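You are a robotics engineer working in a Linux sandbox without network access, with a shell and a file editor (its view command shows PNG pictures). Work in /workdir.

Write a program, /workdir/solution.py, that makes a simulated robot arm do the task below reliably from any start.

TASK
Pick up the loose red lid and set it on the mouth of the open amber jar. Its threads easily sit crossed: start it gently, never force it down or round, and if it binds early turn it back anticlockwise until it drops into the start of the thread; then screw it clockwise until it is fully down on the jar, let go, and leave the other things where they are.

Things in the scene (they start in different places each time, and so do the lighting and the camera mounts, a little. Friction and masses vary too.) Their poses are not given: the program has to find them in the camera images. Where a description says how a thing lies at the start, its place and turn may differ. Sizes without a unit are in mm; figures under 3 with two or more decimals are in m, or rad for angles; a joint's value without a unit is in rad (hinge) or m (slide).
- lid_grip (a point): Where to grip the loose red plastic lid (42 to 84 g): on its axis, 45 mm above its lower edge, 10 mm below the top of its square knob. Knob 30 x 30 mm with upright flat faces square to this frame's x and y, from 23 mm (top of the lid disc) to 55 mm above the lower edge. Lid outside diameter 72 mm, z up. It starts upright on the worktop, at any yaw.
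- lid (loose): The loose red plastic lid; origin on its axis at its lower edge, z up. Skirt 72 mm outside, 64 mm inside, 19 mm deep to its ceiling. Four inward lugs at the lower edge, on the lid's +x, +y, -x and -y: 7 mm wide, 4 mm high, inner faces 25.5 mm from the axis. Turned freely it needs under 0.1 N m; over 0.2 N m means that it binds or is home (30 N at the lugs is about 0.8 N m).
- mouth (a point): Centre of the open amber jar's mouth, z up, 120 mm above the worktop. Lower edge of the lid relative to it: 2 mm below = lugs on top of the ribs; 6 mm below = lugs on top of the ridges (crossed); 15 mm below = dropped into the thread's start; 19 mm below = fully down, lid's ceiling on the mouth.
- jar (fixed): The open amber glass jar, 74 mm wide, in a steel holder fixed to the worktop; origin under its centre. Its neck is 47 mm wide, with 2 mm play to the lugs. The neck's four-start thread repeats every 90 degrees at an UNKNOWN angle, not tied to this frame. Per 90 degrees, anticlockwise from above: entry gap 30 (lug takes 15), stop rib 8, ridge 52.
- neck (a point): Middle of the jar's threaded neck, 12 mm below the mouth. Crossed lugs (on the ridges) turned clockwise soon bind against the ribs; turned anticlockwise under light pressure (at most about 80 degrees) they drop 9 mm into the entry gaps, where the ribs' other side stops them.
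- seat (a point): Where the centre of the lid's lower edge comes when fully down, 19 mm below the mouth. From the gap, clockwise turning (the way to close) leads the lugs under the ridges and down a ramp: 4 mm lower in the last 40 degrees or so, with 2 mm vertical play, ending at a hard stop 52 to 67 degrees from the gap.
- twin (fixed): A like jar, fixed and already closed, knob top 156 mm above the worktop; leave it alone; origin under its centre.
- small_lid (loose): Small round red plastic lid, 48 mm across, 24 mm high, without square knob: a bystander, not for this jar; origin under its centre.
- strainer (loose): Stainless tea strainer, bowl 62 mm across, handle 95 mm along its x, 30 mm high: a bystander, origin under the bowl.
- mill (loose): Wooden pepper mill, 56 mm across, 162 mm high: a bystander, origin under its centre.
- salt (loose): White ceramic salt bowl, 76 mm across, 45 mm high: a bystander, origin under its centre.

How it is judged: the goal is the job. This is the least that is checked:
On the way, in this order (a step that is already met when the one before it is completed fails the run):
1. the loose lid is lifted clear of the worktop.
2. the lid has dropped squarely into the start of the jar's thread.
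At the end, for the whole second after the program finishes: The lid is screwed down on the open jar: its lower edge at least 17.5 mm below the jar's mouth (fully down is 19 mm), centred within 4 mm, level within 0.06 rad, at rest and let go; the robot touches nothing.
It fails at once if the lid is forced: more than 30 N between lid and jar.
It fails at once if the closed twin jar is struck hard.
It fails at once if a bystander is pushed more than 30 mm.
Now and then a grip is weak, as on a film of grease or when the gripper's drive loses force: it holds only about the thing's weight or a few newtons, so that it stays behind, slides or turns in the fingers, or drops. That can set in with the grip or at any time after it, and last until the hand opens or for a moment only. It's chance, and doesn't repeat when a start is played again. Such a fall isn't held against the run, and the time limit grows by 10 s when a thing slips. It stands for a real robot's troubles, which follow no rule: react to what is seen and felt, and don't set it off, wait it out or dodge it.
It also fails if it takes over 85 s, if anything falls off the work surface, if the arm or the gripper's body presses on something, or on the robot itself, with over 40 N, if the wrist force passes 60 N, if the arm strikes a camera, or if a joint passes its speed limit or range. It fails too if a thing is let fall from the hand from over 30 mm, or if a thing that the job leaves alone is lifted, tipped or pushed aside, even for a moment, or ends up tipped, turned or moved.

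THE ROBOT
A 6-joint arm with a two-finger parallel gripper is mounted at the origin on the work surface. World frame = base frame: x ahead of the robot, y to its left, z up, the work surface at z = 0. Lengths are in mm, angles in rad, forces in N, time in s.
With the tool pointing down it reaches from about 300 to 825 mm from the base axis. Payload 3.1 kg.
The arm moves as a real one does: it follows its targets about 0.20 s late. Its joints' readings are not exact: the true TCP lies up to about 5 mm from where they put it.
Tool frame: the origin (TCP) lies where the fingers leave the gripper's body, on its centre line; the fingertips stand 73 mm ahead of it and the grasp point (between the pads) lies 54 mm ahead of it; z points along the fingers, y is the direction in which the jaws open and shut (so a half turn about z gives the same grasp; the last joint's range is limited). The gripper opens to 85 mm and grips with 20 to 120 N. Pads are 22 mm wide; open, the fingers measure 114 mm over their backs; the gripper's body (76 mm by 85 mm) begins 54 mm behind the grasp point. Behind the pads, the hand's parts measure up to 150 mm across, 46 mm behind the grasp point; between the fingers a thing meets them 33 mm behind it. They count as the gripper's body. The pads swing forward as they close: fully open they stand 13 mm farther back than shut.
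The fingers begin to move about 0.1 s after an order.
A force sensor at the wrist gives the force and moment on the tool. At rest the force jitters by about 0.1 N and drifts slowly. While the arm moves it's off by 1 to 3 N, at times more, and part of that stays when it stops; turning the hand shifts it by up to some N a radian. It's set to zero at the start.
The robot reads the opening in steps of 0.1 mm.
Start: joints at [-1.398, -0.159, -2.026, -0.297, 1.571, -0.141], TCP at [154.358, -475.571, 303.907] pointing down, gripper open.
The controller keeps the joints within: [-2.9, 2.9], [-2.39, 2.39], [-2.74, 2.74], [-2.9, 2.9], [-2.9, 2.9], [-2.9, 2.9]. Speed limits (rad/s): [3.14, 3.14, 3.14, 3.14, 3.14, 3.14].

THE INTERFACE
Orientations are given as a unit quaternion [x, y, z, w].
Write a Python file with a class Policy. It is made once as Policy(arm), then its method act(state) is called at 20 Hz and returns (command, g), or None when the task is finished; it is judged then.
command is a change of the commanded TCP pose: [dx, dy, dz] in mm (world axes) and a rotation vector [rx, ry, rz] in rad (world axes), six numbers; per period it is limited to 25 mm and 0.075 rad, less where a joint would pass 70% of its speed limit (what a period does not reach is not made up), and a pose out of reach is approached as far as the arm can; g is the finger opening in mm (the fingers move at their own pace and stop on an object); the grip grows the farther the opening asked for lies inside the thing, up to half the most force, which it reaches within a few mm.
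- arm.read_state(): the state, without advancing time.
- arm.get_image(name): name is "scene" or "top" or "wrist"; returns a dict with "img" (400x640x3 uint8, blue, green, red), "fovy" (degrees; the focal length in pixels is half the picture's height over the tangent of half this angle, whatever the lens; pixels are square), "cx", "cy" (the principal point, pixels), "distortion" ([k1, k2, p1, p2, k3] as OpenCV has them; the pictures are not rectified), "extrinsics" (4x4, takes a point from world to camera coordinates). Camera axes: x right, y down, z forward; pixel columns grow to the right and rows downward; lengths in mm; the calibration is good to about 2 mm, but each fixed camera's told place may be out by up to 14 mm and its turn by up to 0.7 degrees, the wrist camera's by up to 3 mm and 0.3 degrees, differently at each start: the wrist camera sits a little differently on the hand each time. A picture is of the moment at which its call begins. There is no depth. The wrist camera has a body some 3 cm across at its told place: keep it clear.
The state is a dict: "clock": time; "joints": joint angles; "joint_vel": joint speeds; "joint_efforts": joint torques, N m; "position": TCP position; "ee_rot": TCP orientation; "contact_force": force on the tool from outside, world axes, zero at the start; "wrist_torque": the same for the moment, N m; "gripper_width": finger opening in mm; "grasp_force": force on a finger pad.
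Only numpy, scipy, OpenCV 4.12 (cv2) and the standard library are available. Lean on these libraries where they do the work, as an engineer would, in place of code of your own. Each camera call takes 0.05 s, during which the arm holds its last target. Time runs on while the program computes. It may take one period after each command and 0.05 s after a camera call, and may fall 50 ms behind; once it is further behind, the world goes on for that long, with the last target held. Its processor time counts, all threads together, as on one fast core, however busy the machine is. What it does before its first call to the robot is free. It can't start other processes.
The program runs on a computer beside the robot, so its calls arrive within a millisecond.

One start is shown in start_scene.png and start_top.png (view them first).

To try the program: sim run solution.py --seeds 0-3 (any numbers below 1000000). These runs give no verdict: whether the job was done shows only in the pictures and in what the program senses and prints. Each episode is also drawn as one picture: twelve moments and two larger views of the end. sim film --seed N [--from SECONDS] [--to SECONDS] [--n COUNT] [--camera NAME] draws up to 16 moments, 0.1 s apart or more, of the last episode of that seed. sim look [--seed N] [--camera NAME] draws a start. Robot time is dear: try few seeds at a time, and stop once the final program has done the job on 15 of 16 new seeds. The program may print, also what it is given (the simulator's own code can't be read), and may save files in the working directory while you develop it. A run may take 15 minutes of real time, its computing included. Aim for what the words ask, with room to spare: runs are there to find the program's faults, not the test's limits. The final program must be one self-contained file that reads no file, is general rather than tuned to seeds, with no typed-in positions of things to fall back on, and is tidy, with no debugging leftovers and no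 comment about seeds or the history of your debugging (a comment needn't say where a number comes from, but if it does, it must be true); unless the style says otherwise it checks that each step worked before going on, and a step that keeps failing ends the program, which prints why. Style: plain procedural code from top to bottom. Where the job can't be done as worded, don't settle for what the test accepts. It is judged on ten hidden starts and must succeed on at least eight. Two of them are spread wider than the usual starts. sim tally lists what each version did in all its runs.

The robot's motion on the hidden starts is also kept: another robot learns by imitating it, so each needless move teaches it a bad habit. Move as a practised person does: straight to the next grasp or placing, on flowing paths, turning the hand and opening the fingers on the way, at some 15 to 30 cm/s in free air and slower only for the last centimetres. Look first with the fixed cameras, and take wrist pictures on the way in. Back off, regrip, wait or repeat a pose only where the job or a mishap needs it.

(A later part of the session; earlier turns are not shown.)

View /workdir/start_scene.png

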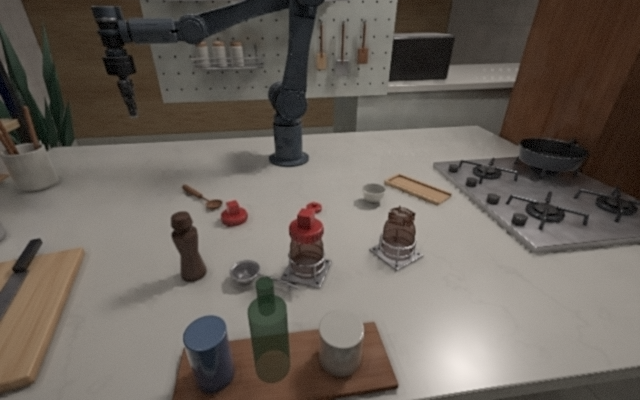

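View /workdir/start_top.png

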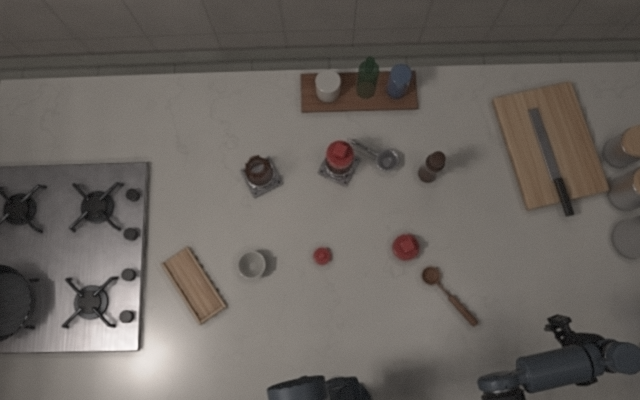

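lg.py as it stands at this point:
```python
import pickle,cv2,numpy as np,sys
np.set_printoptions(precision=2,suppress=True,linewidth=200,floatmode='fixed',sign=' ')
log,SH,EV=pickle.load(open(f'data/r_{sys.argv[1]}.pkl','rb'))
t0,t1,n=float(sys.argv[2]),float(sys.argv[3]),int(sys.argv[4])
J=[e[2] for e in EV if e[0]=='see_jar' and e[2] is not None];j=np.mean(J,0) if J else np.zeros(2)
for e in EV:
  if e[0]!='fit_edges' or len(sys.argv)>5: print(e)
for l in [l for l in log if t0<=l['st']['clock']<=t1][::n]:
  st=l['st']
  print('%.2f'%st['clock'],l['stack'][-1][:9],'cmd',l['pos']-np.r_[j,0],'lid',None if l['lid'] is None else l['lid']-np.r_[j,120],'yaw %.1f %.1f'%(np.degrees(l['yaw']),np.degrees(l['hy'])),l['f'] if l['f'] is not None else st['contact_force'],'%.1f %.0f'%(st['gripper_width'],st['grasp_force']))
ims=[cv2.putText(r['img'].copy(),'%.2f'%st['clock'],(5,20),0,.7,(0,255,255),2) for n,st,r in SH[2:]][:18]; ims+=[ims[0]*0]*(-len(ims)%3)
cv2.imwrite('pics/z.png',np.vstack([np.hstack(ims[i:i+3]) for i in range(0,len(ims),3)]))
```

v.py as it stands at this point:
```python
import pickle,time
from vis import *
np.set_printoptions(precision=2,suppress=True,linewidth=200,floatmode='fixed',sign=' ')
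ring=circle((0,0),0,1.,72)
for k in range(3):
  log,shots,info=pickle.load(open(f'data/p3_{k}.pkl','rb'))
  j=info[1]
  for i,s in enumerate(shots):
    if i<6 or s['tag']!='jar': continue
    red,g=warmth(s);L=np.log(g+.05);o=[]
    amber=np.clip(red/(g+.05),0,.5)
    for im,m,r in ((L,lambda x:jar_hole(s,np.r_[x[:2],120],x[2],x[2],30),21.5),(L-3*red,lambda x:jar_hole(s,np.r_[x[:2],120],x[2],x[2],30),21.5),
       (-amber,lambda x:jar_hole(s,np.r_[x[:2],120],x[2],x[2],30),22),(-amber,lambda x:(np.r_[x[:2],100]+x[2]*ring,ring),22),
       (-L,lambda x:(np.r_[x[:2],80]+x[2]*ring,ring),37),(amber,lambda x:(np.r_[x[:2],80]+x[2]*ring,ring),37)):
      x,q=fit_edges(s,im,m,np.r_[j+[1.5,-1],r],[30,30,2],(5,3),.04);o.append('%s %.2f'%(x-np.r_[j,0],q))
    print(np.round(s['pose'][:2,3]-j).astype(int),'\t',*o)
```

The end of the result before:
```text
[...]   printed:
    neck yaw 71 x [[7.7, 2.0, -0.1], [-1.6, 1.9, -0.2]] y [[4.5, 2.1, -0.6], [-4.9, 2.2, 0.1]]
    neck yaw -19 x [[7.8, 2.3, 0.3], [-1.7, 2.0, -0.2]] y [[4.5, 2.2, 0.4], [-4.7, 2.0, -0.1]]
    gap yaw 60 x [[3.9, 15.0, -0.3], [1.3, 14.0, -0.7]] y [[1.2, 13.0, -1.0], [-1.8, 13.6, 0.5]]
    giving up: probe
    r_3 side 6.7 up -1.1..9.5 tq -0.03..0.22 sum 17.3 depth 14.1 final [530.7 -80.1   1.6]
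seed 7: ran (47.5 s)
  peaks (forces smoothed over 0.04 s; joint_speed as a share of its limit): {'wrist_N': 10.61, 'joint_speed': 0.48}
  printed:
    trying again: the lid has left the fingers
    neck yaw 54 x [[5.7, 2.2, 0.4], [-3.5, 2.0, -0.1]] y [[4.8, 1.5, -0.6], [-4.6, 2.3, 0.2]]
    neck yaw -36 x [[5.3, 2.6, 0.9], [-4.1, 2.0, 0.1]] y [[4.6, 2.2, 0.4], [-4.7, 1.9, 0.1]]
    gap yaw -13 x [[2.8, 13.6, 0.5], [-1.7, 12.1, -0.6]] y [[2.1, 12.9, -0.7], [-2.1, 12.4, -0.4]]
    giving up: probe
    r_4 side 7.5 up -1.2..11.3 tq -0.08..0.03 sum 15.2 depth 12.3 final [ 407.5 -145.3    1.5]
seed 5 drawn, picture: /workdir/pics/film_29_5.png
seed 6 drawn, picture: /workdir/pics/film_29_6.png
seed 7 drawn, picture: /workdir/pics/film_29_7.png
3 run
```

```bash
cd /workdir; python3 lg.py 3 2.0 3.6 1 x | cut -c 1-170 | head -60; cat > v.py <<'E'
import pickle,numpy as np,cv2,solution as S,off
np.set_printoptions(precision=2,suppress=True,linewidth=200)
from types import SimpleNamespace as NS
ims=[]
for k in range(5):
  log,SH,EV=pickle.load(open(f'data/r_{k}.pkl','rb'))
  b=off.mk({'wrist':SH[2][2],'st':SH[2][1]})
  lid=[e for e in EV if e[0]=='see_lid'][1][2]
  print(k,'cal',EV[2][2])
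  for n,st,r in SH[3:6]:
    b.arm=off.Arm({'wrist':r});s=S.wrist_view(b);H=S.hand_pose(st)
    l=S.see_lid(s,lid,10)
    print('  ',st['clock'],None if l is None else l-lid,'eye',s.pose[:3,3]-lid,'hand',H[:3,:3].T@(lid*[1,1,0]-H[:3,3]),H[:3,2])
  s.pose=b.mount
  c=np.array([365,240]);v=cv2.resize(cv2.getRectSubPix(np.clip(r['img']*1.5,0,255).astype(np.uint8),(161,161),tuple(c*1.)),None,fx=4,fy=4,interpolation=cv2.INTER_CUBIC)
  for p in S.project(s,np.r_[S.circle((0,0,21-102),34.5),np.array([[a,bb,z-102] for a in (-14,14) for bb in (-14,14) for z in (23,55)]),[[9.2,17,-72],[9.2,-17,-72]]]): cv2.circle(v,tuple(((p-c+80.5)*4).astype(int)),2,(255,255,0),-1)
  ims.append(v)
cv2.imwrite('pics/z.png',np.vstack([np.hstack(ims[:3]),np.hstack(ims[3:]+[ims[0]*0])]))
E
python3 v.py
```

View /workdir/pics/z.png

```text
('fit_edges', 0.0, (array([ 0.00, -0.62,  1.18]), np.float64(1.0)))
('fit_edges', 0.0, (array([ 0.42, -0.62,  1.18]), np.float64(1.0)))
('fit_edges', 0.0, (array([ 0.44, -0.62,  1.23]), np.float64(1.0)))
('fit_edges', 2.0, (array([530.13, -82.02,  22.35]), np.float64(1.0)))
('see_lid', 2.0, array([530.13, -82.02,   1.35]))
('see_knob_yaw', 2.0, np.float64(0.9424777960769379))
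('fit_edges', 2.5, (array([530.68, -80.08,  22.60]), np.float64(1.0)))
('see_lid', 2.5, array([530.68, -80.08,   1.60]))
('see_knob_yaw', 2.5, np.float64(0.9424777960769379))
('fit_edges', 3.7, (array([  -0.00,    0.00, -103.71]), np.float64(1.0)))
('see_knob_level', 3.7, np.float64(-103.71031633606617))
('fit_edges', 5.8, (array([ 522.20,  281.88,  120.41]), np.float64(0.8680555555555556)))
('see_jar', 5.8, array([ 522.20,  281.88]))
('fit_edges', 5.9, (array([ 522.43,  281.89,  120.79]), np.float64(0.9305555555555556)))
('see_jar', 5.9, array([ 522.43,  281.89]))
('fit_edges', 5.9, (array([   0.00,   -0.00, -103.34]), np.float64(1.0)))
('see_knob_level', 5.9, np.float64(-103.33841222160248))
('fit_edges', 6.3, (array([  -0.00,    0.00, -103.12]), np.float64(1.0)))
('see_knob_level', 6.3, np.float64(-103.12213459524872))
('fit_edges', 33.95, (array([  -0.00,    0.00, -103.04]), np.float64(0.9473684210526315)))
('see_knob_level', 33.95, np.float64(-103.04055449487214))
('fit_edges', 35.9, (array([  -0.00,    0.00, -103.45]), np.float64(1.0)))
('see_knob_level', 35.9, np.float64(-103.447791718958))
('fit_edges', 39.35, (array([  -0.00,   -0.00, -103.36]), np.float64(1.0)))
('see_knob_level', 39.35, np.float64(-103.36170563743622))
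2.00 descend_o cmd [ -19.37 -398.07  257.66] lid None yaw 26.6 25.3 [-4.84 -2.60 -0.24] 46.0 0
2.10 descend_o cmd [  -8.88 -384.88  255.00] lid None yaw 30.6 25.6 [-5.23 -2.16 -0.17] 46.0 0
2.15 descend_o cmd [  -4.04 -378.80  250.94] lid None yaw 33.8 26.0 [-5.20 -2.19  0.20] 46.0 0
2.20 descend_o cmd [   0.03 -373.68  244.37] lid None yaw 37.5 26.8 [-5.65 -2.32 -1.08] 46.0 0
2.25 descend_o cmd [   3.33 -369.53  235.31] lid None yaw 41.2 28.0 [-5.47 -3.06  0.19] 46.0 0
2.30 descend_o cmd [   5.84 -366.39  224.31] lid None yaw 44.5 30.2 [-5.17 -1.99  0.83] 46.0 0
2.35 descend_o cmd [   7.50 -364.30  213.31] lid None yaw 47.4 32.8 [-5.47 -2.06  0.95] 46.0 0
2.40 descend_o cmd [   7.81 -363.91  202.31] lid None yaw 49.8 35.8 [-5.22 -2.86 -0.52] 46.0 0
2.45 descend_o cmd [   7.81 -363.91  191.31] lid None yaw 51.7 38.9 [-6.19 -3.26 -0.34] 46.0 0
2.50 descend_o cmd [   8.36 -361.96  180.31] lid None yaw 53.1 41.8 [-4.15 -4.29  1.87] 46.0 0
2.60 descend_o cmd [   8.36 -361.96  161.61] lid None yaw 54.0 46.9 [-5.23 -4.05 -0.40] 46.0 0
2.65 descend_o cmd [   8.36 -361.96  150.61] lid None yaw 54.0 48.7 [-5.73 -4.44  0.82] 46.0 0
2.70 descend_o cmd [   8.36 -361.96  139.61] lid None yaw 54.0 50.3 [-5.06 -3.39  1.52] 46.0 0
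2.75 descend_o cmd [   8.36 -361.96  129.85] lid None yaw 54.0 51.5 [-5.30 -4.64 -0.03] 46.0 0
2.80 descend_o cmd [   8.36 -361.96  121.43] lid None yaw 54.0 52.4 [-5.69 -4.89  0.00] 46.0 0
2.85 descend_o cmd [   8.36 -361.96  114.45] lid None yaw 54.0 53.0 [-5.67 -4.37 -0.08] 46.0 0
2.90 descend_o cmd [   8.36 -361.96  108.86] lid None yaw 54.0 53.4 [-5.77 -4.49 -1.03] 46.0 0
2.95 descend_o cmd [   8.36 -361.96  104.57] lid None yaw 54.0 53.6 [-6.04 -4.60 -1.09] 46.0 0
3.00 descend_o cmd [   8.36 -361.96  101.80] lid None yaw 54.0 53.8 [-5.57 -4.53 -0.76] 46.0 0
3.05 descend_o cmd [   8.36 -361.96  101.50] lid None yaw 54.0 53.9 [-5.27 -3.98 -0.09] 46.0 0
3.10 descend_o cmd [   8.36 -361.96  101.50] lid None yaw 54.0 53.9 [-5.10 -3.77 -0.27] 46.0 0
3.15 descend_o cmd [   8.36 -361.96  101.50] lid None yaw 54.0 54.0 [-5.42 -3.46 -0.34] 46.0 0
3.20 descend_o cmd [   8.36 -361.96  101.50] lid None yaw 54.0 54.0 [-5.05 -3.88  0.08] 46.0 0
3.25 descend_o cmd [   8.36 -361.96  101.50] lid None yaw 54.0 54.0 [-5.40 -4.30  0.06] 46.0 0
3.30 descend_o cmd [   8.36 -361.96  101.50] lid None yaw 54.0 54.1 [-5.32 -4.47 -0.09] 46.0 0
3.35 grip_knob cmd [   8.36 -361.96  101.50] lid None yaw 54.0 54.1 [-5.23 -4.24  0.13] 46.0 0
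3.40 grip_knob cmd [   8.36 -361.96  101.50] lid None yaw 54.0 54.1 [-5.40 -4.34  0.18] 46.0 0
3.45 grip_knob cmd [   8.36 -361.96  101.50] lid None yaw 54.0 54.1 [-5.30 -4.33  0.20] 46.0 0
3.50 grip_knob cmd [   8.36 -361.96  101.50] lid None yaw 54.0 54.1 [-5.19 -4.46  0.07] 42.2 0
3.55 grip_knob cmd [   8.36 -361.96  101.50] lid None yaw 54.0 54.1 [-5.23 -4.60 -0.08] 38.2 0
3.60 grip_knob cmd [   8.36 -361.96  101.50] lid None yaw 54.0 54.1 [-5.26 -4.48  0.11] 34.3 0
0 cal (array([0.82, 0.4 , 0.59]), np.float64(1.0))
   1.4 [-0.53 -2.94  2.69] eye [-33.62 -99.16 337.47] hand [ 105.24  121.91 -270.72] [0.01 0.   1.  ]
   1.9 [0.06 0.05 0.26] eye [ 30.99  19.8  292.28] hand [  28.45   18.42 -225.68] [-0. -0.  1.]
   3.05 None eye [ 49.95  49.71 168.92] hand [  -1.05   -0.31 -102.29] [-0.  0.  1.]
1 cal (array([ 1.34,  0.29, -3.29]), np.float64(1.0))
   1.8 [-1.7  -0.9   1.05] eye [-49.75  -4.16 333.07] hand [ 114.82    5.88 -262.46] [ 0.01 -0.    1.  ]
   2.2 [0.02 0.07 0.32] eye [ 31.28  34.79 296.48] hand [  26.37   -2.12 -226.47] [ 0.01 -0.01  1.  ]
   3.35 [ 1.22  1.75 -1.71] eye [ 64.3   28.12 172.59] hand [  -0.95   -0.89 -102.52] [-0.  0.  1.]
2 cal (array([ 2.54, -0.32, -1.87]), np.float64(1.0))
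   1.75 [-1.11 -1.55  0.49] eye [-41.22   6.44 330.82] hand [ 101.99    0.86 -261.62] [ 0.01 -0.    1.  ]
   2.15 [0.02 0.03 0.17] eye [ 21.35  51.87 294.58] hand [  17.11   -8.47 -225.67] [ 0.01 -0.01  1.  ]
   3.3 None eye [ 33.15  61.44 171.32] hand [  -1.76   -0.09 -102.59] [-0.  0.  1.]
3 cal (array([ 0.44, -0.62,  1.23]), np.float64(1.0))
   2.0 [-0.63 -2.    0.32] eye [-25.62 -32.81 328.46] hand [ 105.88   42.19 -263.03] [ 0.01 -0.    1.  ]
   2.5 [0.03 0.13 0.42] eye [ 24.33  54.64 296.07] hand [  10.47    0.03 -230.75] [ 0. -0.  1.]
   3.7 None eye [ 18.21  69.13 167.56] hand [  -1.4    -0.06 -102.35] [-0. -0.  1.]
4 cal (array([0.58, 1.29, 0.29]), np.float64(1.0))
   1.4 [-1.01 -2.48  1.3 ] eye [-25.67 -92.28 335.74] hand [  97.83  113.71 -269.37] [ 0.01 -0.    1.  ]
   1.9 [ 0.08 -0.02  0.29] eye [ 45.86   8.35 292.03] hand [  18.9    21.2  -225.67] [0. 0. 1.]
   3.05 None eye [ 68.48  15.19 168.69] hand [  -0.69   -0.88 -102.21] [-0. -0.  1.]
```

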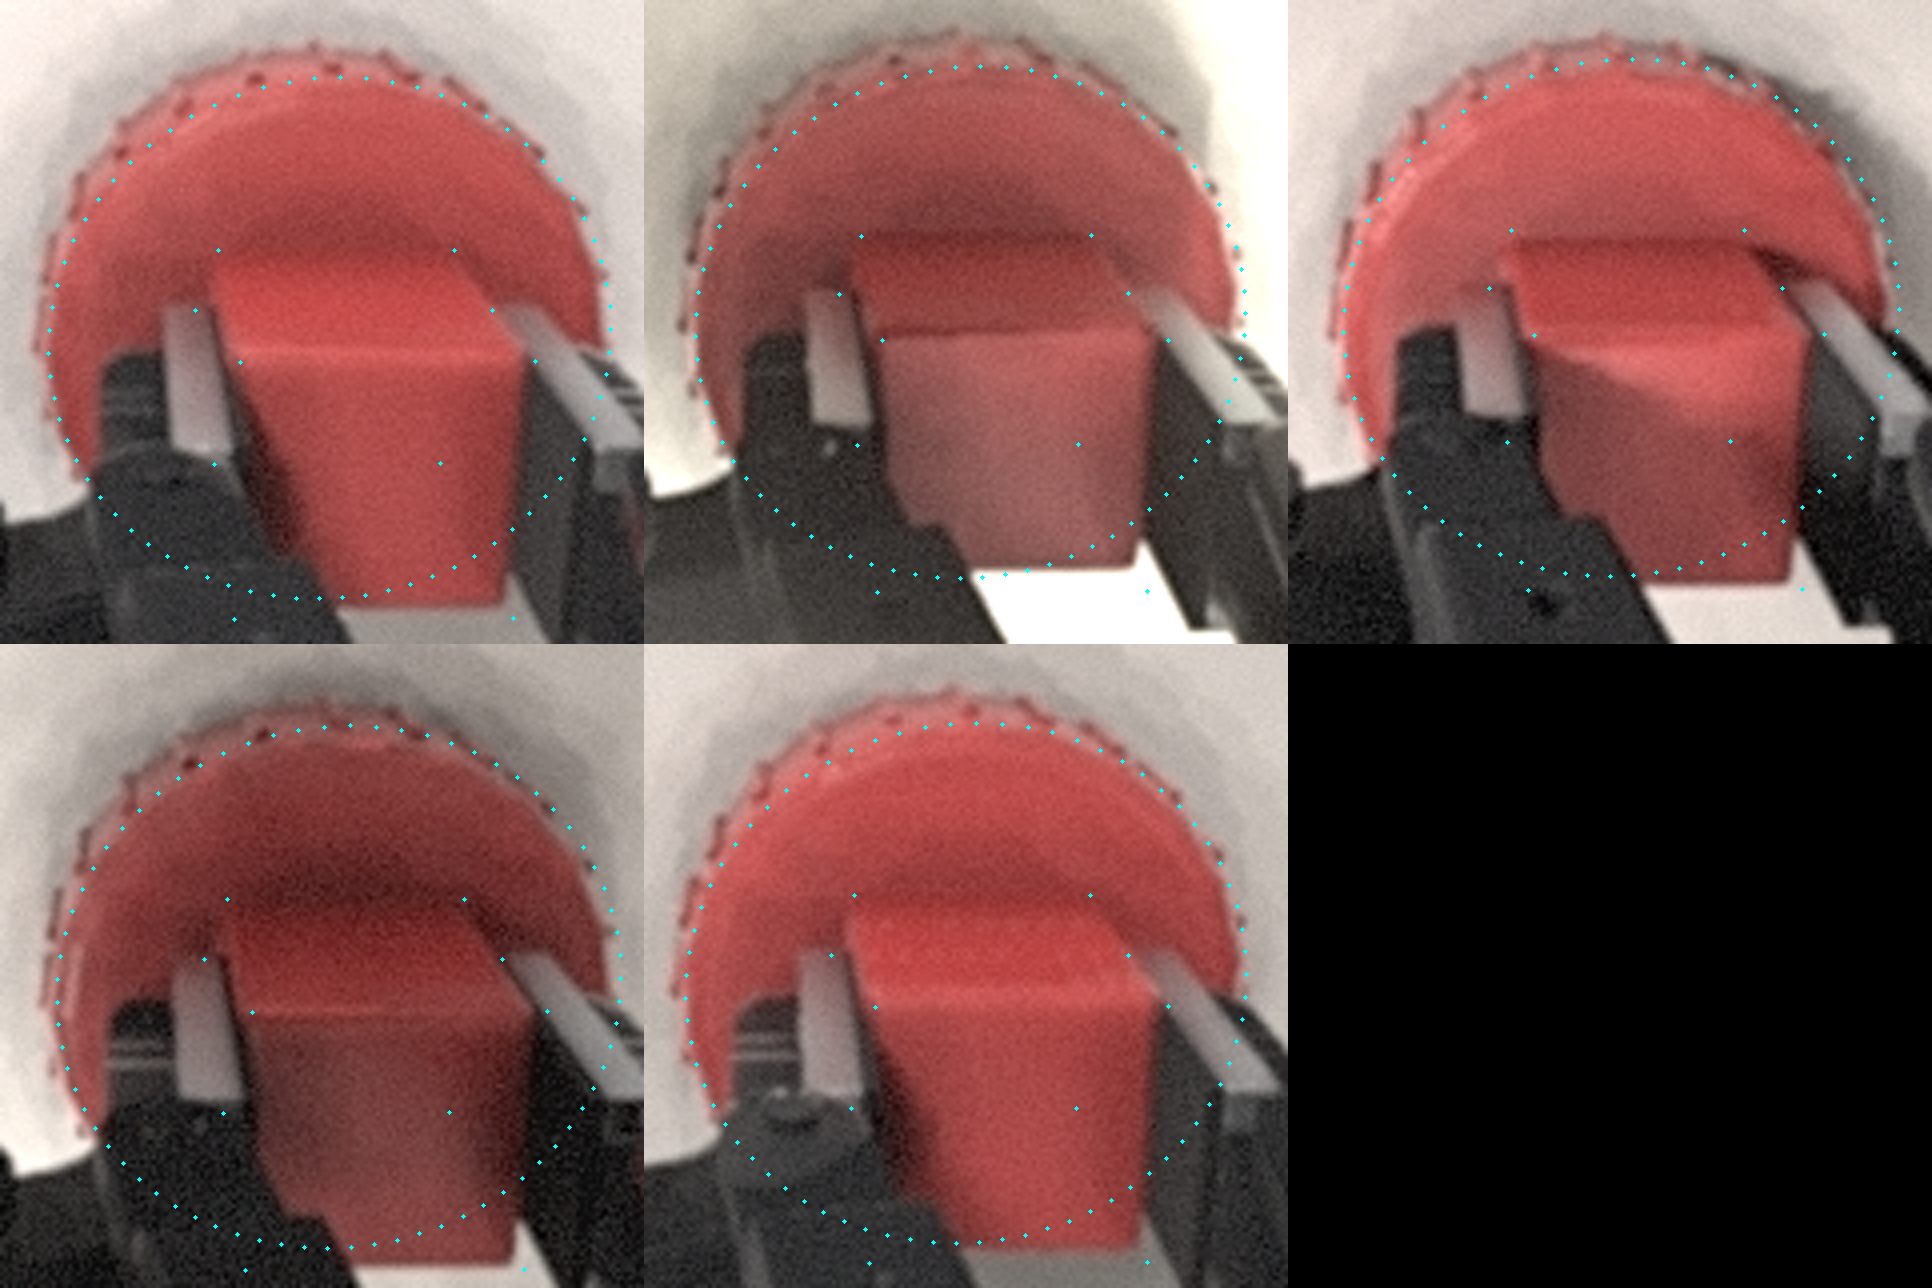

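```bash
cd /workdir; python3 lg.py 4 3.0 7 2 | cut -c 1-170 | head -60;  python3 lg.py 5 3.2 13 3 | cut -c 1-170 | head -120
```

View /workdir/pics/z.png

```text
('see_lid', 1.4, array([ 412.13, -150.72,    2.26]))
('see_knob_yaw', 1.4, np.float64(1.3962634015954636))
('see_lid', 1.9, array([ 413.13, -148.33,    1.32]))
('see_knob_yaw', 1.9, np.float64(1.43116998663535))
('see_knob_level', 3.05, np.float64(-104.47684645697223))
('see_lid', 3.75, array([ 409.32, -146.24,    1.61]))
('see_knob_yaw', 3.75, np.float64(1.3962634015954636))
('see_lid', 5.25, array([ 407.51, -145.26,    1.47]))
('see_knob_yaw', 5.25, np.float64(1.43116998663535))
('see_knob_level', 6.35, np.float64(-106.76300456898745))
('see_jar', 7.6, array([ 460.06,   32.39]))
('see_jar', 7.7, array([ 459.93,   32.19]))
('see_knob_level', 7.7, np.float64(-106.64193601371144))
('see_knob_level', 8.0, np.float64(-106.59246875078436))
('see_knob_level', 35.3, np.float64(-106.45368587087644))
('see_knob_level', 37.35, np.float64(-105.60753024156277))
3.00 grip_knob cmd [ -46.86 -180.62  101.50] lid None yaw -8.0 -7.9 [-2.22  0.88  0.13] 30.3 0
3.15 carry_lid cmd [ -46.86 -180.62  115.47] lid [ -46.00 -179.87 -120.03] yaw -8.0 -7.9 [-2.43  1.11  4.42] 28.9 64
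3.25 carry_lid cmd [ -46.86 -180.62  135.73] lid [ -46.96 -179.60 -119.95] yaw -8.0 -7.9 [-1.57  0.99 -1.40] 29.2 46
3.35 carry_lid cmd [ -46.86 -180.62  157.73] lid [ -50.47 -179.07 -113.20] yaw -8.0 -8.0 [-2.29  1.11 -0.89] 29.9 4
3.45 carry_lid cmd [ -46.86 -180.62  179.73] lid [ -51.36 -179.13  -98.03] yaw -8.0 -8.1 [-2.16  1.50  0.30] 29.9 1
3.55 let_go cmd [ -46.86 -180.62  196.54] lid [ -50.42 -179.63  -78.04] yaw -8.0 -8.1 [-2.17  2.18 -0.42] 24.0 0
3.65 let_go cmd [ -46.86 -180.62  207.86] lid [ -49.73 -180.01  -57.63] yaw -8.0 -8.1 [-2.10  1.47 -0.33] 29.9 0
3.75 descend_o cmd [ -46.86 -180.62  215.27] lid None yaw -8.0 -8.1 [-2.52  1.16  0.91] 44.6 0
3.90 descend_o cmd [ -48.84 -179.54  238.68] lid None yaw -7.1 -8.1 [-2.68  0.79  0.47] 46.0 0
4.00 descend_o cmd [ -50.67 -178.53  250.05] lid None yaw -2.8 -8.1 [-1.71  1.06 -0.75] 46.0 0
4.10 descend_o cmd [ -50.67 -178.53  255.00] lid None yaw 4.3 -7.0 [-2.63  0.83 -0.06] 46.0 0
4.20 descend_o cmd [ -50.67 -178.53  255.00] lid None yaw 11.8 -3.4 [-2.64  0.36  0.45] 46.0 0
4.30 descend_o cmd [ -50.67 -178.53  255.00] lid None yaw 19.2 2.2 [-2.92  1.13  0.39] 46.0 0
4.40 descend_o cmd [ -50.67 -178.53  255.00] lid None yaw 26.7 8.9 [-2.51  0.41 -0.07] 46.0 0
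4.50 descend_o cmd [ -50.67 -178.53  255.00] lid None yaw 34.1 16.1 [-3.44  1.09 -0.54] 46.0 0
4.60 descend_o cmd [ -50.67 -178.53  255.00] lid None yaw 41.6 23.4 [-3.74  0.96 -0.24] 46.0 0
4.70 descend_o cmd [ -50.67 -178.53  255.00] lid None yaw 49.0 30.8 [-3.43  0.24  0.27] 46.0 0
4.80 descend_o cmd [ -50.67 -178.53  255.00] lid None yaw 56.5 38.2 [-4.30  0.64  0.41] 46.0 0
4.90 descend_o cmd [ -50.67 -178.53  247.50] lid None yaw 63.9 45.7 [-4.47 -0.24 -0.15] 46.0 0
5.00 descend_o cmd [ -50.67 -178.53  230.00] lid None yaw 70.9 53.1 [-4.35  0.31 -0.01] 46.0 0
5.10 descend_o cmd [ -50.67 -178.53  208.00] lid None yaw 76.0 60.5 [-3.93  0.03  2.30] 46.0 0
5.20 descend_o cmd [ -50.67 -178.53  186.00] lid None yaw 79.2 67.3 [-4.20 -0.98  0.44] 46.0 0
5.35 descend_o cmd [ -52.49 -177.55  156.30] lid None yaw 82.0 74.7 [-4.31 -2.00 -1.94] 46.0 0
5.45 descend_o cmd [ -52.49 -177.55  134.84] lid None yaw 82.0 77.8 [-3.87 -0.73  1.66] 46.0 0
5.55 descend_o cmd [ -52.49 -177.55  117.93] lid None yaw 82.0 79.9 [-4.73 -0.83 -0.28] 46.0 0
5.65 descend_o cmd [ -52.49 -177.55  106.61] lid None yaw 82.0 81.0 [-4.57 -1.31 -0.91] 46.0 0
5.75 descend_o cmd [ -52.49 -177.55  101.50] lid None yaw 82.0 81.4 [-4.77 -1.14 -0.28] 46.0 0
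5.85 descend_o cmd [ -52.49 -177.55  101.50] lid None yaw 82.0 81.5 [-4.90 -1.41  0.21] 46.0 0
5.95 descend_o cmd [ -52.49 -177.55  101.50] lid None yaw 82.0 81.6 [-5.08 -1.33 -0.62] 46.0 0
6.05 grip_knob cmd [ -52.49 -177.55  101.50] lid None yaw 82.0 81.7 [-4.42 -1.09 -0.24] 46.0 0
6.15 grip_knob cmd [ -52.49 -177.55  101.50] lid None yaw 82.0 81.8 [-4.38 -1.07 -0.01] 42.2 0
6.25 grip_knob cmd [ -52.49 -177.55  101.50] lid None yaw 82.0 81.8 [-4.53 -1.03  0.13] 34.3 0
6.35 carry_lid cmd [ -52.49 -177.55  104.00] lid [ -52.24 -178.53 -120.00] yaw 82.0 81.9 [-3.58 -1.71  0.80] 28.9 63
6.50 carry_lid cmd [ -52.49 -177.55  124.72] lid [ -52.27 -178.49 -120.07] yaw 82.0 81.9 [-4.76 -0.79  4.25] 28.9 63
6.60 carry_lid cmd [ -52.49 -177.55  146.72] lid [ -55.06 -177.80 -117.82] yaw 82.0 81.8 [-3.95 -1.52 -1.54] 28.9 63
6.70 carry_lid cmd [ -52.49 -177.55  168.73] lid [ -57.93 -177.64 -106.79] yaw 82.0 81.6 [-5.27 -1.39 -1.88] 28.9 63
6.80 carry_lid cmd [ -51.86 -175.39  190.73] lid [ -57.11 -178.25  -88.21] yaw 81.1 81.6 [-4.65 -1.81 -0.31] 28.9 63
6.90 carry_lid cmd [ -48.70 -164.59  212.73] lid [ -56.50 -178.63  -67.66] yaw 76.8 81.6 [-4.51 -1.48 -0.82] 28.9 63
7.00 carry_lid cmd [ -43.01 -145.16  231.26] lid [ -56.00 -177.58  -46.33] yaw 69.7 80.3 [-4.55 -1.89 -0.66] 28.9 63
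('see_lid', 1.8, array([ 576.00, -290.12,    1.19]))
('see_knob_yaw', 1.8, np.float64(0.7330382858376184))
('see_lid', 2.2, array([ 577.10, -288.37,    1.59]))
('see_knob_yaw', 2.2, np.float64(0.6981317007977318))
('see_knob_level', 3.35, np.float64(-103.8784286760676))
('see_lid', 4.05, array([ 572.51, -285.26,    1.44]))
('see_knob_yaw', 4.05, np.float64(0.6981317007977318))
('see_lid', 4.15, array([ 572.29, -285.53,    1.08]))
('see_knob_yaw', 4.15, np.float64(0.6981317007977318))
('see_knob_level', 5.5, np.float64(-105.72713359856367))
('see_jar', 7.4, array([581.60, -18.93]))
('see_jar', 7.5, array([581.40, -19.35]))
('see_knob_level', 7.5, np.float64(-105.80261865937763))
('see_knob_level', 7.85, np.float64(-105.63673056198655))
('see_lid', 10.8, array([583.87, -19.44, 118.40]))
('see_knob_yaw', 10.8, np.float64(1.0122909661567112))
('see_lid', 11.8, array([583.87, -19.44, 118.54]))
('see_knob_yaw', 11.8, np.float64(0.9424777960769379))
('see_knob_level', 13.05, np.float64(-107.70325269345766))
('see_jar', 13.95, array([580.60, -19.63]))
('see_jar', 14.05, array([580.43, -19.57]))
('see_knob_level', 14.05, None)
('see_knob_level', 14.35, np.float64(-107.326940566479))
('see_lid', 32.85, array([581.03, -11.67, 110.42]))
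('see_knob_yaw', 32.85, np.float64(1.0821041362364843))
('see_lid', 34.0, array([581.03, -11.67, 111.84]))
('see_knob_yaw', 34.0, np.float64(0.8028514559173915))
('see_knob_level', 35.2, np.float64(-94.45402879190485))
('see_jar', 36.1, array([580.49, -19.70]))
('see_jar', 36.2, array([580.61, -19.64]))
('see_knob_level', 36.2, np.float64(-95.08591705523645))
('see_knob_level', 36.5, None)
('see_knob_level', 65.5, np.float64(-94.99116794992159))
('see_knob_level', 66.05, np.float64(-94.87106806341176))
('see_knob_level', 66.6, np.float64(-94.83007702179405))
('see_knob_level', 67.1, np.float64(-94.89152367745868))
('see_knob_level', 67.65, np.float64(-94.85625622473837))
('see_knob_level', 68.15, np.float64(-94.91417941368267))
('see_knob_level', 68.7, np.float64(-94.84142815561785))
('see_knob_level', 69.2, np.float64(-94.9202478048907))
('see_knob_level', 69.75, np.float64(-94.88561567952944))
('see_knob_level', 70.3, np.float64(-94.86179616874084))
('see_knob_level', 70.85, np.float64(-94.84600734419416))
('see_knob_level', 71.35, np.float64(-94.90455914906052))
('see_lid', 72.8, None)
('see_lid', 73.05, None)
('see_lid', 73.3, array([585.27, -20.58, 112.56]))
('see_knob_yaw', 73.3, np.float64(0.7330382858376184))
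('see_lid', 74.3, None)
3.20 grip_knob cmd [  -3.75 -268.90  101.50] lid None yaw 40.0 40.2 [-1.12 -4.38  0.23] 38.2 0
3.35 carry_lid cmd [  -3.75 -268.90  104.00] lid [  -2.47 -267.69 -120.00] yaw 40.0 40.2 [-0.65 -4.29  0.96] 28.7 63
3.55 carry_lid cmd [  -3.75 -268.90  135.73] lid [  -2.94 -268.04 -120.25] yaw 40.0 40.1 [ 0.05 -4.85  1.43] 29.2 46
3.70 carry_lid cmd [  -3.75 -268.90  168.73] lid [  -7.40 -266.75 -108.80] yaw 40.0 40.0 [-1.26 -3.81 -0.74] 29.9 2
3.85 let_go cmd [  -3.75 -268.90  196.54] lid [  -7.42 -266.80  -80.69] yaw 40.0 40.0 [-0.87 -4.98 -1.15] 24.0 0
4.00 reach_for cmd [  -3.75 -268.90  210.31] lid None yaw 40.0 40.0 [-0.40 -3.87  0.29] 37.3 0
4.25 descend_o cmd [  -8.57 -266.06  188.44] lid None yaw 40.0 40.0 [-0.80 -3.83  0.47] 46.0 0
4.40 descend_o cmd [  -8.57 -266.06  155.44] lid None yaw 40.0 40.0 [-1.30 -3.96  1.42] 46.0 0
4.55 descend_o cmd [  -8.57 -266.06  125.06] lid None yaw 40.0 40.0 [-2.23 -4.46  0.23] 46.0 0
4.70 descend_o cmd [  -8.57 -266.06  106.28] lid None yaw 40.0 40.0 [-1.18 -4.03 -0.36] 46.0 0
4.85 descend_o cmd [  -8.57 -266.06  101.50] lid None yaw 40.0 40.0 [-2.17 -3.44 -0.75] 46.0 0
5.00 descend_o cmd [  -8.57 -266.06  101.50] lid None yaw 40.0 40.0 [-1.63 -3.86 -0.83] 46.0 0
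5.15 grip_knob cmd [  -8.57 -266.06  101.50] lid None yaw 40.0 40.0 [-0.87 -3.86  0.15] 46.0 0
5.30 grip_knob cmd [  -8.57 -266.06  101.50] lid None yaw 40.0 40.0 [-0.95 -4.16 -0.22] 42.2 0
5.45 grip_knob cmd [  -8.57 -266.06  101.50] lid None yaw 40.0 39.9 [-1.03 -3.57 -0.14] 30.3 0
5.65 carry_lid cmd [  -8.57 -266.06  124.73] lid [  -8.14 -266.60 -120.23] yaw 40.0 39.9 [-1.21 -4.30  1.19] 28.7 63
5.80 carry_lid cmd [  -8.57 -266.06  157.73] lid [ -11.52 -264.63 -115.62] yaw 40.0 39.9 [-1.46 -4.41 -1.21] 28.7 63
5.95 carry_lid cmd [  -8.57 -266.06  190.73] lid [ -12.82 -263.78  -91.27] yaw 40.0 39.9 [-1.99 -4.46 -0.58] 28.7 63
6.10 carry_lid cmd [  -8.57 -266.06  222.71] lid [ -11.90 -264.33  -59.37] yaw 40.0 39.9 [-1.32 -3.98 -0.72] 28.7 63
6.25 carry_lid cmd [  -8.63 -263.81  244.56] lid [ -11.33 -264.65  -27.15] yaw 40.9 39.9 [-1.39 -4.10 -0.49] 28.7 63
6.40 carry_lid cmd [  -9.21 -243.57  252.62] lid [ -11.44 -264.62   -0.04] yaw 48.1 40.3 [-0.96 -4.38 -0.48] 28.7 63
6.55 carry_lid cmd [ -10.31 -204.83  252.62] lid [ -14.51 -261.66   17.25] yaw 54.1 43.6 [-1.17 -5.54 -1.84] 28.7 63
6.70 carry_lid cmd [ -11.50 -162.85  252.62] lid [ -13.38 -235.46   25.84] yaw 55.2 49.5 [-1.24 -4.39  1.00] 28.7 63
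6.85 carry_lid cmd [ -12.63 -123.06  252.62] lid [ -14.99 -196.29   25.85] yaw 55.2 53.1 [ 0.10 -4.24 -1.49] 28.7 63
7.00 carry_lid cmd [-13.48 -93.24 252.62] lid [ -15.40 -155.89   26.20] yaw 55.2 54.2 [ 0.10 -4.48 -0.46] 28.7 63
7.15 measure_j cmd [-11.25 -71.92 247.62] lid [ -15.10 -117.88   26.38] yaw 55.2 54.9 [-1.88 -4.40 -0.14] 28.7 63
7.30 measure_j cmd [ -7.57 -51.25 247.62] lid [-13.62 -90.09  25.01] yaw 55.2 55.0 [-1.02 -5.13 -0.18] 28.7 63
7.50 lower_to_ cmd [ -3.33 -25.70 242.10] lid [ -8.87 -59.06  24.29] yaw 55.2 55.2 [ 0.31 -4.79 -0.31] 28.7 63
7.70 lower_to_ cmd [ -0.00  -3.92 233.25] lid [ -4.31 -37.91  25.61] yaw 55.2 55.0 [-1.10 -5.46  0.17] 28.7 63
7.85 lower_to_ cmd [   0.65    0.34  229.29] lid [ -1.72 -20.29  17.94] yaw 55.2 54.9 [-0.78 -5.06 -1.13] 29.6 20
8.05 lower_to_ cmd [   0.65    0.34  225.81] lid [ 0.68  0.86  9.95] yaw 55.2 55.5 [-0.06 -4.93 -0.33] 28.6 66
8.20 lower_to_ cmd [   0.65    0.34  224.01] lid [ 0.65  0.74  5.34] yaw 55.2 55.3 [-0.82 -4.50 -0.60] 28.6 66
8.35 close_jar cmd [   0.65    0.34  222.21] lid [ 0.74  0.71  2.78] yaw 55.2 55.2 [ 0.11  0.10  0.06 -0.01] 28.6 66
8.50 close_jar cmd [   0.65    0.34  220.62] lid [ 0.71  0.50  0.76] yaw 55.2 55.2 [-0.07  0.07  0.10 -0.01] 28.6 66
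8.65 close_jar cmd [   0.65    0.34  220.62] lid [ 1.56  0.24  0.40] yaw 55.2 55.2 [-0.79  0.69  5.60 -0.02] 28.6 66
8.80 close_jar cmd [   0.65    0.34  220.62] lid [ 1.95 -0.16  0.33] yaw 55.2 55.2 [-0.77  0.64  7.40 -0.01] 28.6 67
8.95 close_jar cmd [   0.65    0.34  220.62] lid [ 2.03 -0.21  0.32] yaw 55.2 55.2 [-1.11  0.60  7.85  0.00] 28.6 67
9.10 probe cmd [   0.87    0.67  220.62] lid [ 2.05 -0.21  0.33] yaw 55.2 55.2 [-1.26  0.49  7.93 -0.00] 28.6 67
9.25 probe cmd [   1.22    1.16  220.62] lid [ 2.07 -0.21  0.31] yaw 55.2 55.2 [-1.52  0.63  8.95 -0.02] 28.6 67
9.40 probe cmd [   1.56    1.66  220.62] lid [ 2.11 -0.23  0.25] yaw 55.2 55.2 [-1.44  0.50 10.35 -0.01] 28.6 67
9.55 probe cmd [   1.90    2.15  220.62] lid [ 2.16 -0.19  0.19] yaw 55.2 55.2 [-2.04  0.03 12.41 -0.01] 28.6 67
9.70 probe cmd [   2.24    2.64  220.62] lid [ 2.22 -0.16  0.12] yaw 55.2 55.2 [-2.76 -0.22 14.69 -0.00] 28.6 68
9.85 probe cmd [   2.59    3.13  220.62] lid [ 2.35 -0.14  0.09] yaw 55.2 55.2 [-2.81 -0.25 16.65  0.01] 28.6 68
10.00 let_go cmd [   3.04    3.79  220.62] lid [ 2.43 -0.11  0.01] yaw 55.2 55.1 [-3.75 -0.29 18.74  0.02] 28.6 68
10.15 reach_for cmd [   1.76    1.94  223.12] lid None yaw 55.2 55.1 [-0.63 -4.58 -1.14] 41.9 0
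10.30 reach_for cmd [   0.65    0.34  245.62] lid None yaw 55.2 55.1 [-0.48 -4.78  0.54] 46.0 0
10.45 reach_for cmd [   0.65    0.34  275.25] lid None yaw 55.2 55.2 [-1.19 -4.12 -0.64] 46.0 0
10.60 reach_for cmd [   0.65    0.34  292.93] lid None yaw 55.2 55.3 [-0.89 -4.33  0.03] 46.0 0
10.75 reach_for cmd [   0.65    0.34  296.50] lid None yaw 55.2 55.3 [-0.25 -4.13  0.15] 46.0 0
10.95 descend_o cmd [   1.78    1.23  289.90] lid None yaw 47.2 55.3 [-0.70 -4.58  0.43] 46.0 0
11.10 descend_o cmd [   1.78    1.23  289.90] lid None yaw 36.1 51.1 [-0.70 -4.20 -0.05] 46.0 0
11.25 descend_o cmd [   1.78    1.23  289.90] lid None yaw 24.9 42.2 [-1.03 -3.63  0.14] 46.0 0
11.40 descend_o cmd [   1.78    1.23  289.90] lid None yaw 13.7 31.6 [-1.60 -3.75 -0.26] 46.0 0
11.55 descend_o cmd [   1.78    1.23  289.90] lid None yaw 2.5 20.6 [-1.70 -3.65  0.20] 46.0 0
11.70 descend_o cmd [   1.78    1.23  289.90] lid None yaw -8.6 9.4 [-1.77 -2.91  0.44] 46.0 0
11.90 descend_o cmd [   3.01    0.03  266.68] lid None yaw -20.4 -5.0 [-1.96 -2.97 -0.11] 46.0 0
12.05 descend_o cmd [   3.01    0.03  238.24] lid None yaw -29.8 -14.1 [-1.24 -1.28  1.70] 46.0 0
12.20 descend_o cmd [   3.01    0.03  222.26] lid None yaw -35.3 -23.8 [-0.98 -2.00  0.72] 46.0 0
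12.35 descend_o cmd [   3.01    0.03  219.90] lid None yaw -36.0 -31.1 [-1.12 -0.74  0.00] 46.0 0
12.50 descend_o cmd [   3.01    0.03  219.90] lid None yaw -36.0 -34.5 [-1.29 -1.00  0.10] 46.0 0
12.65 descend_o cmd [   3.01    0.03  219.90] lid None yaw -36.0 -35.6 [-1.27 -1.18 -0.17] 46.0 0
12.80 grip_knob cmd [   3.01    0.03  219.90] lid None yaw -36.0 -35.9 [-1.20 -1.01  0.15] 46.0 0
12.95 grip_knob cmd [   3.01    0.03  219.90] lid None yaw -36.0 -36.0 [-1.28 -1.03 -0.07] 34.3 0
```

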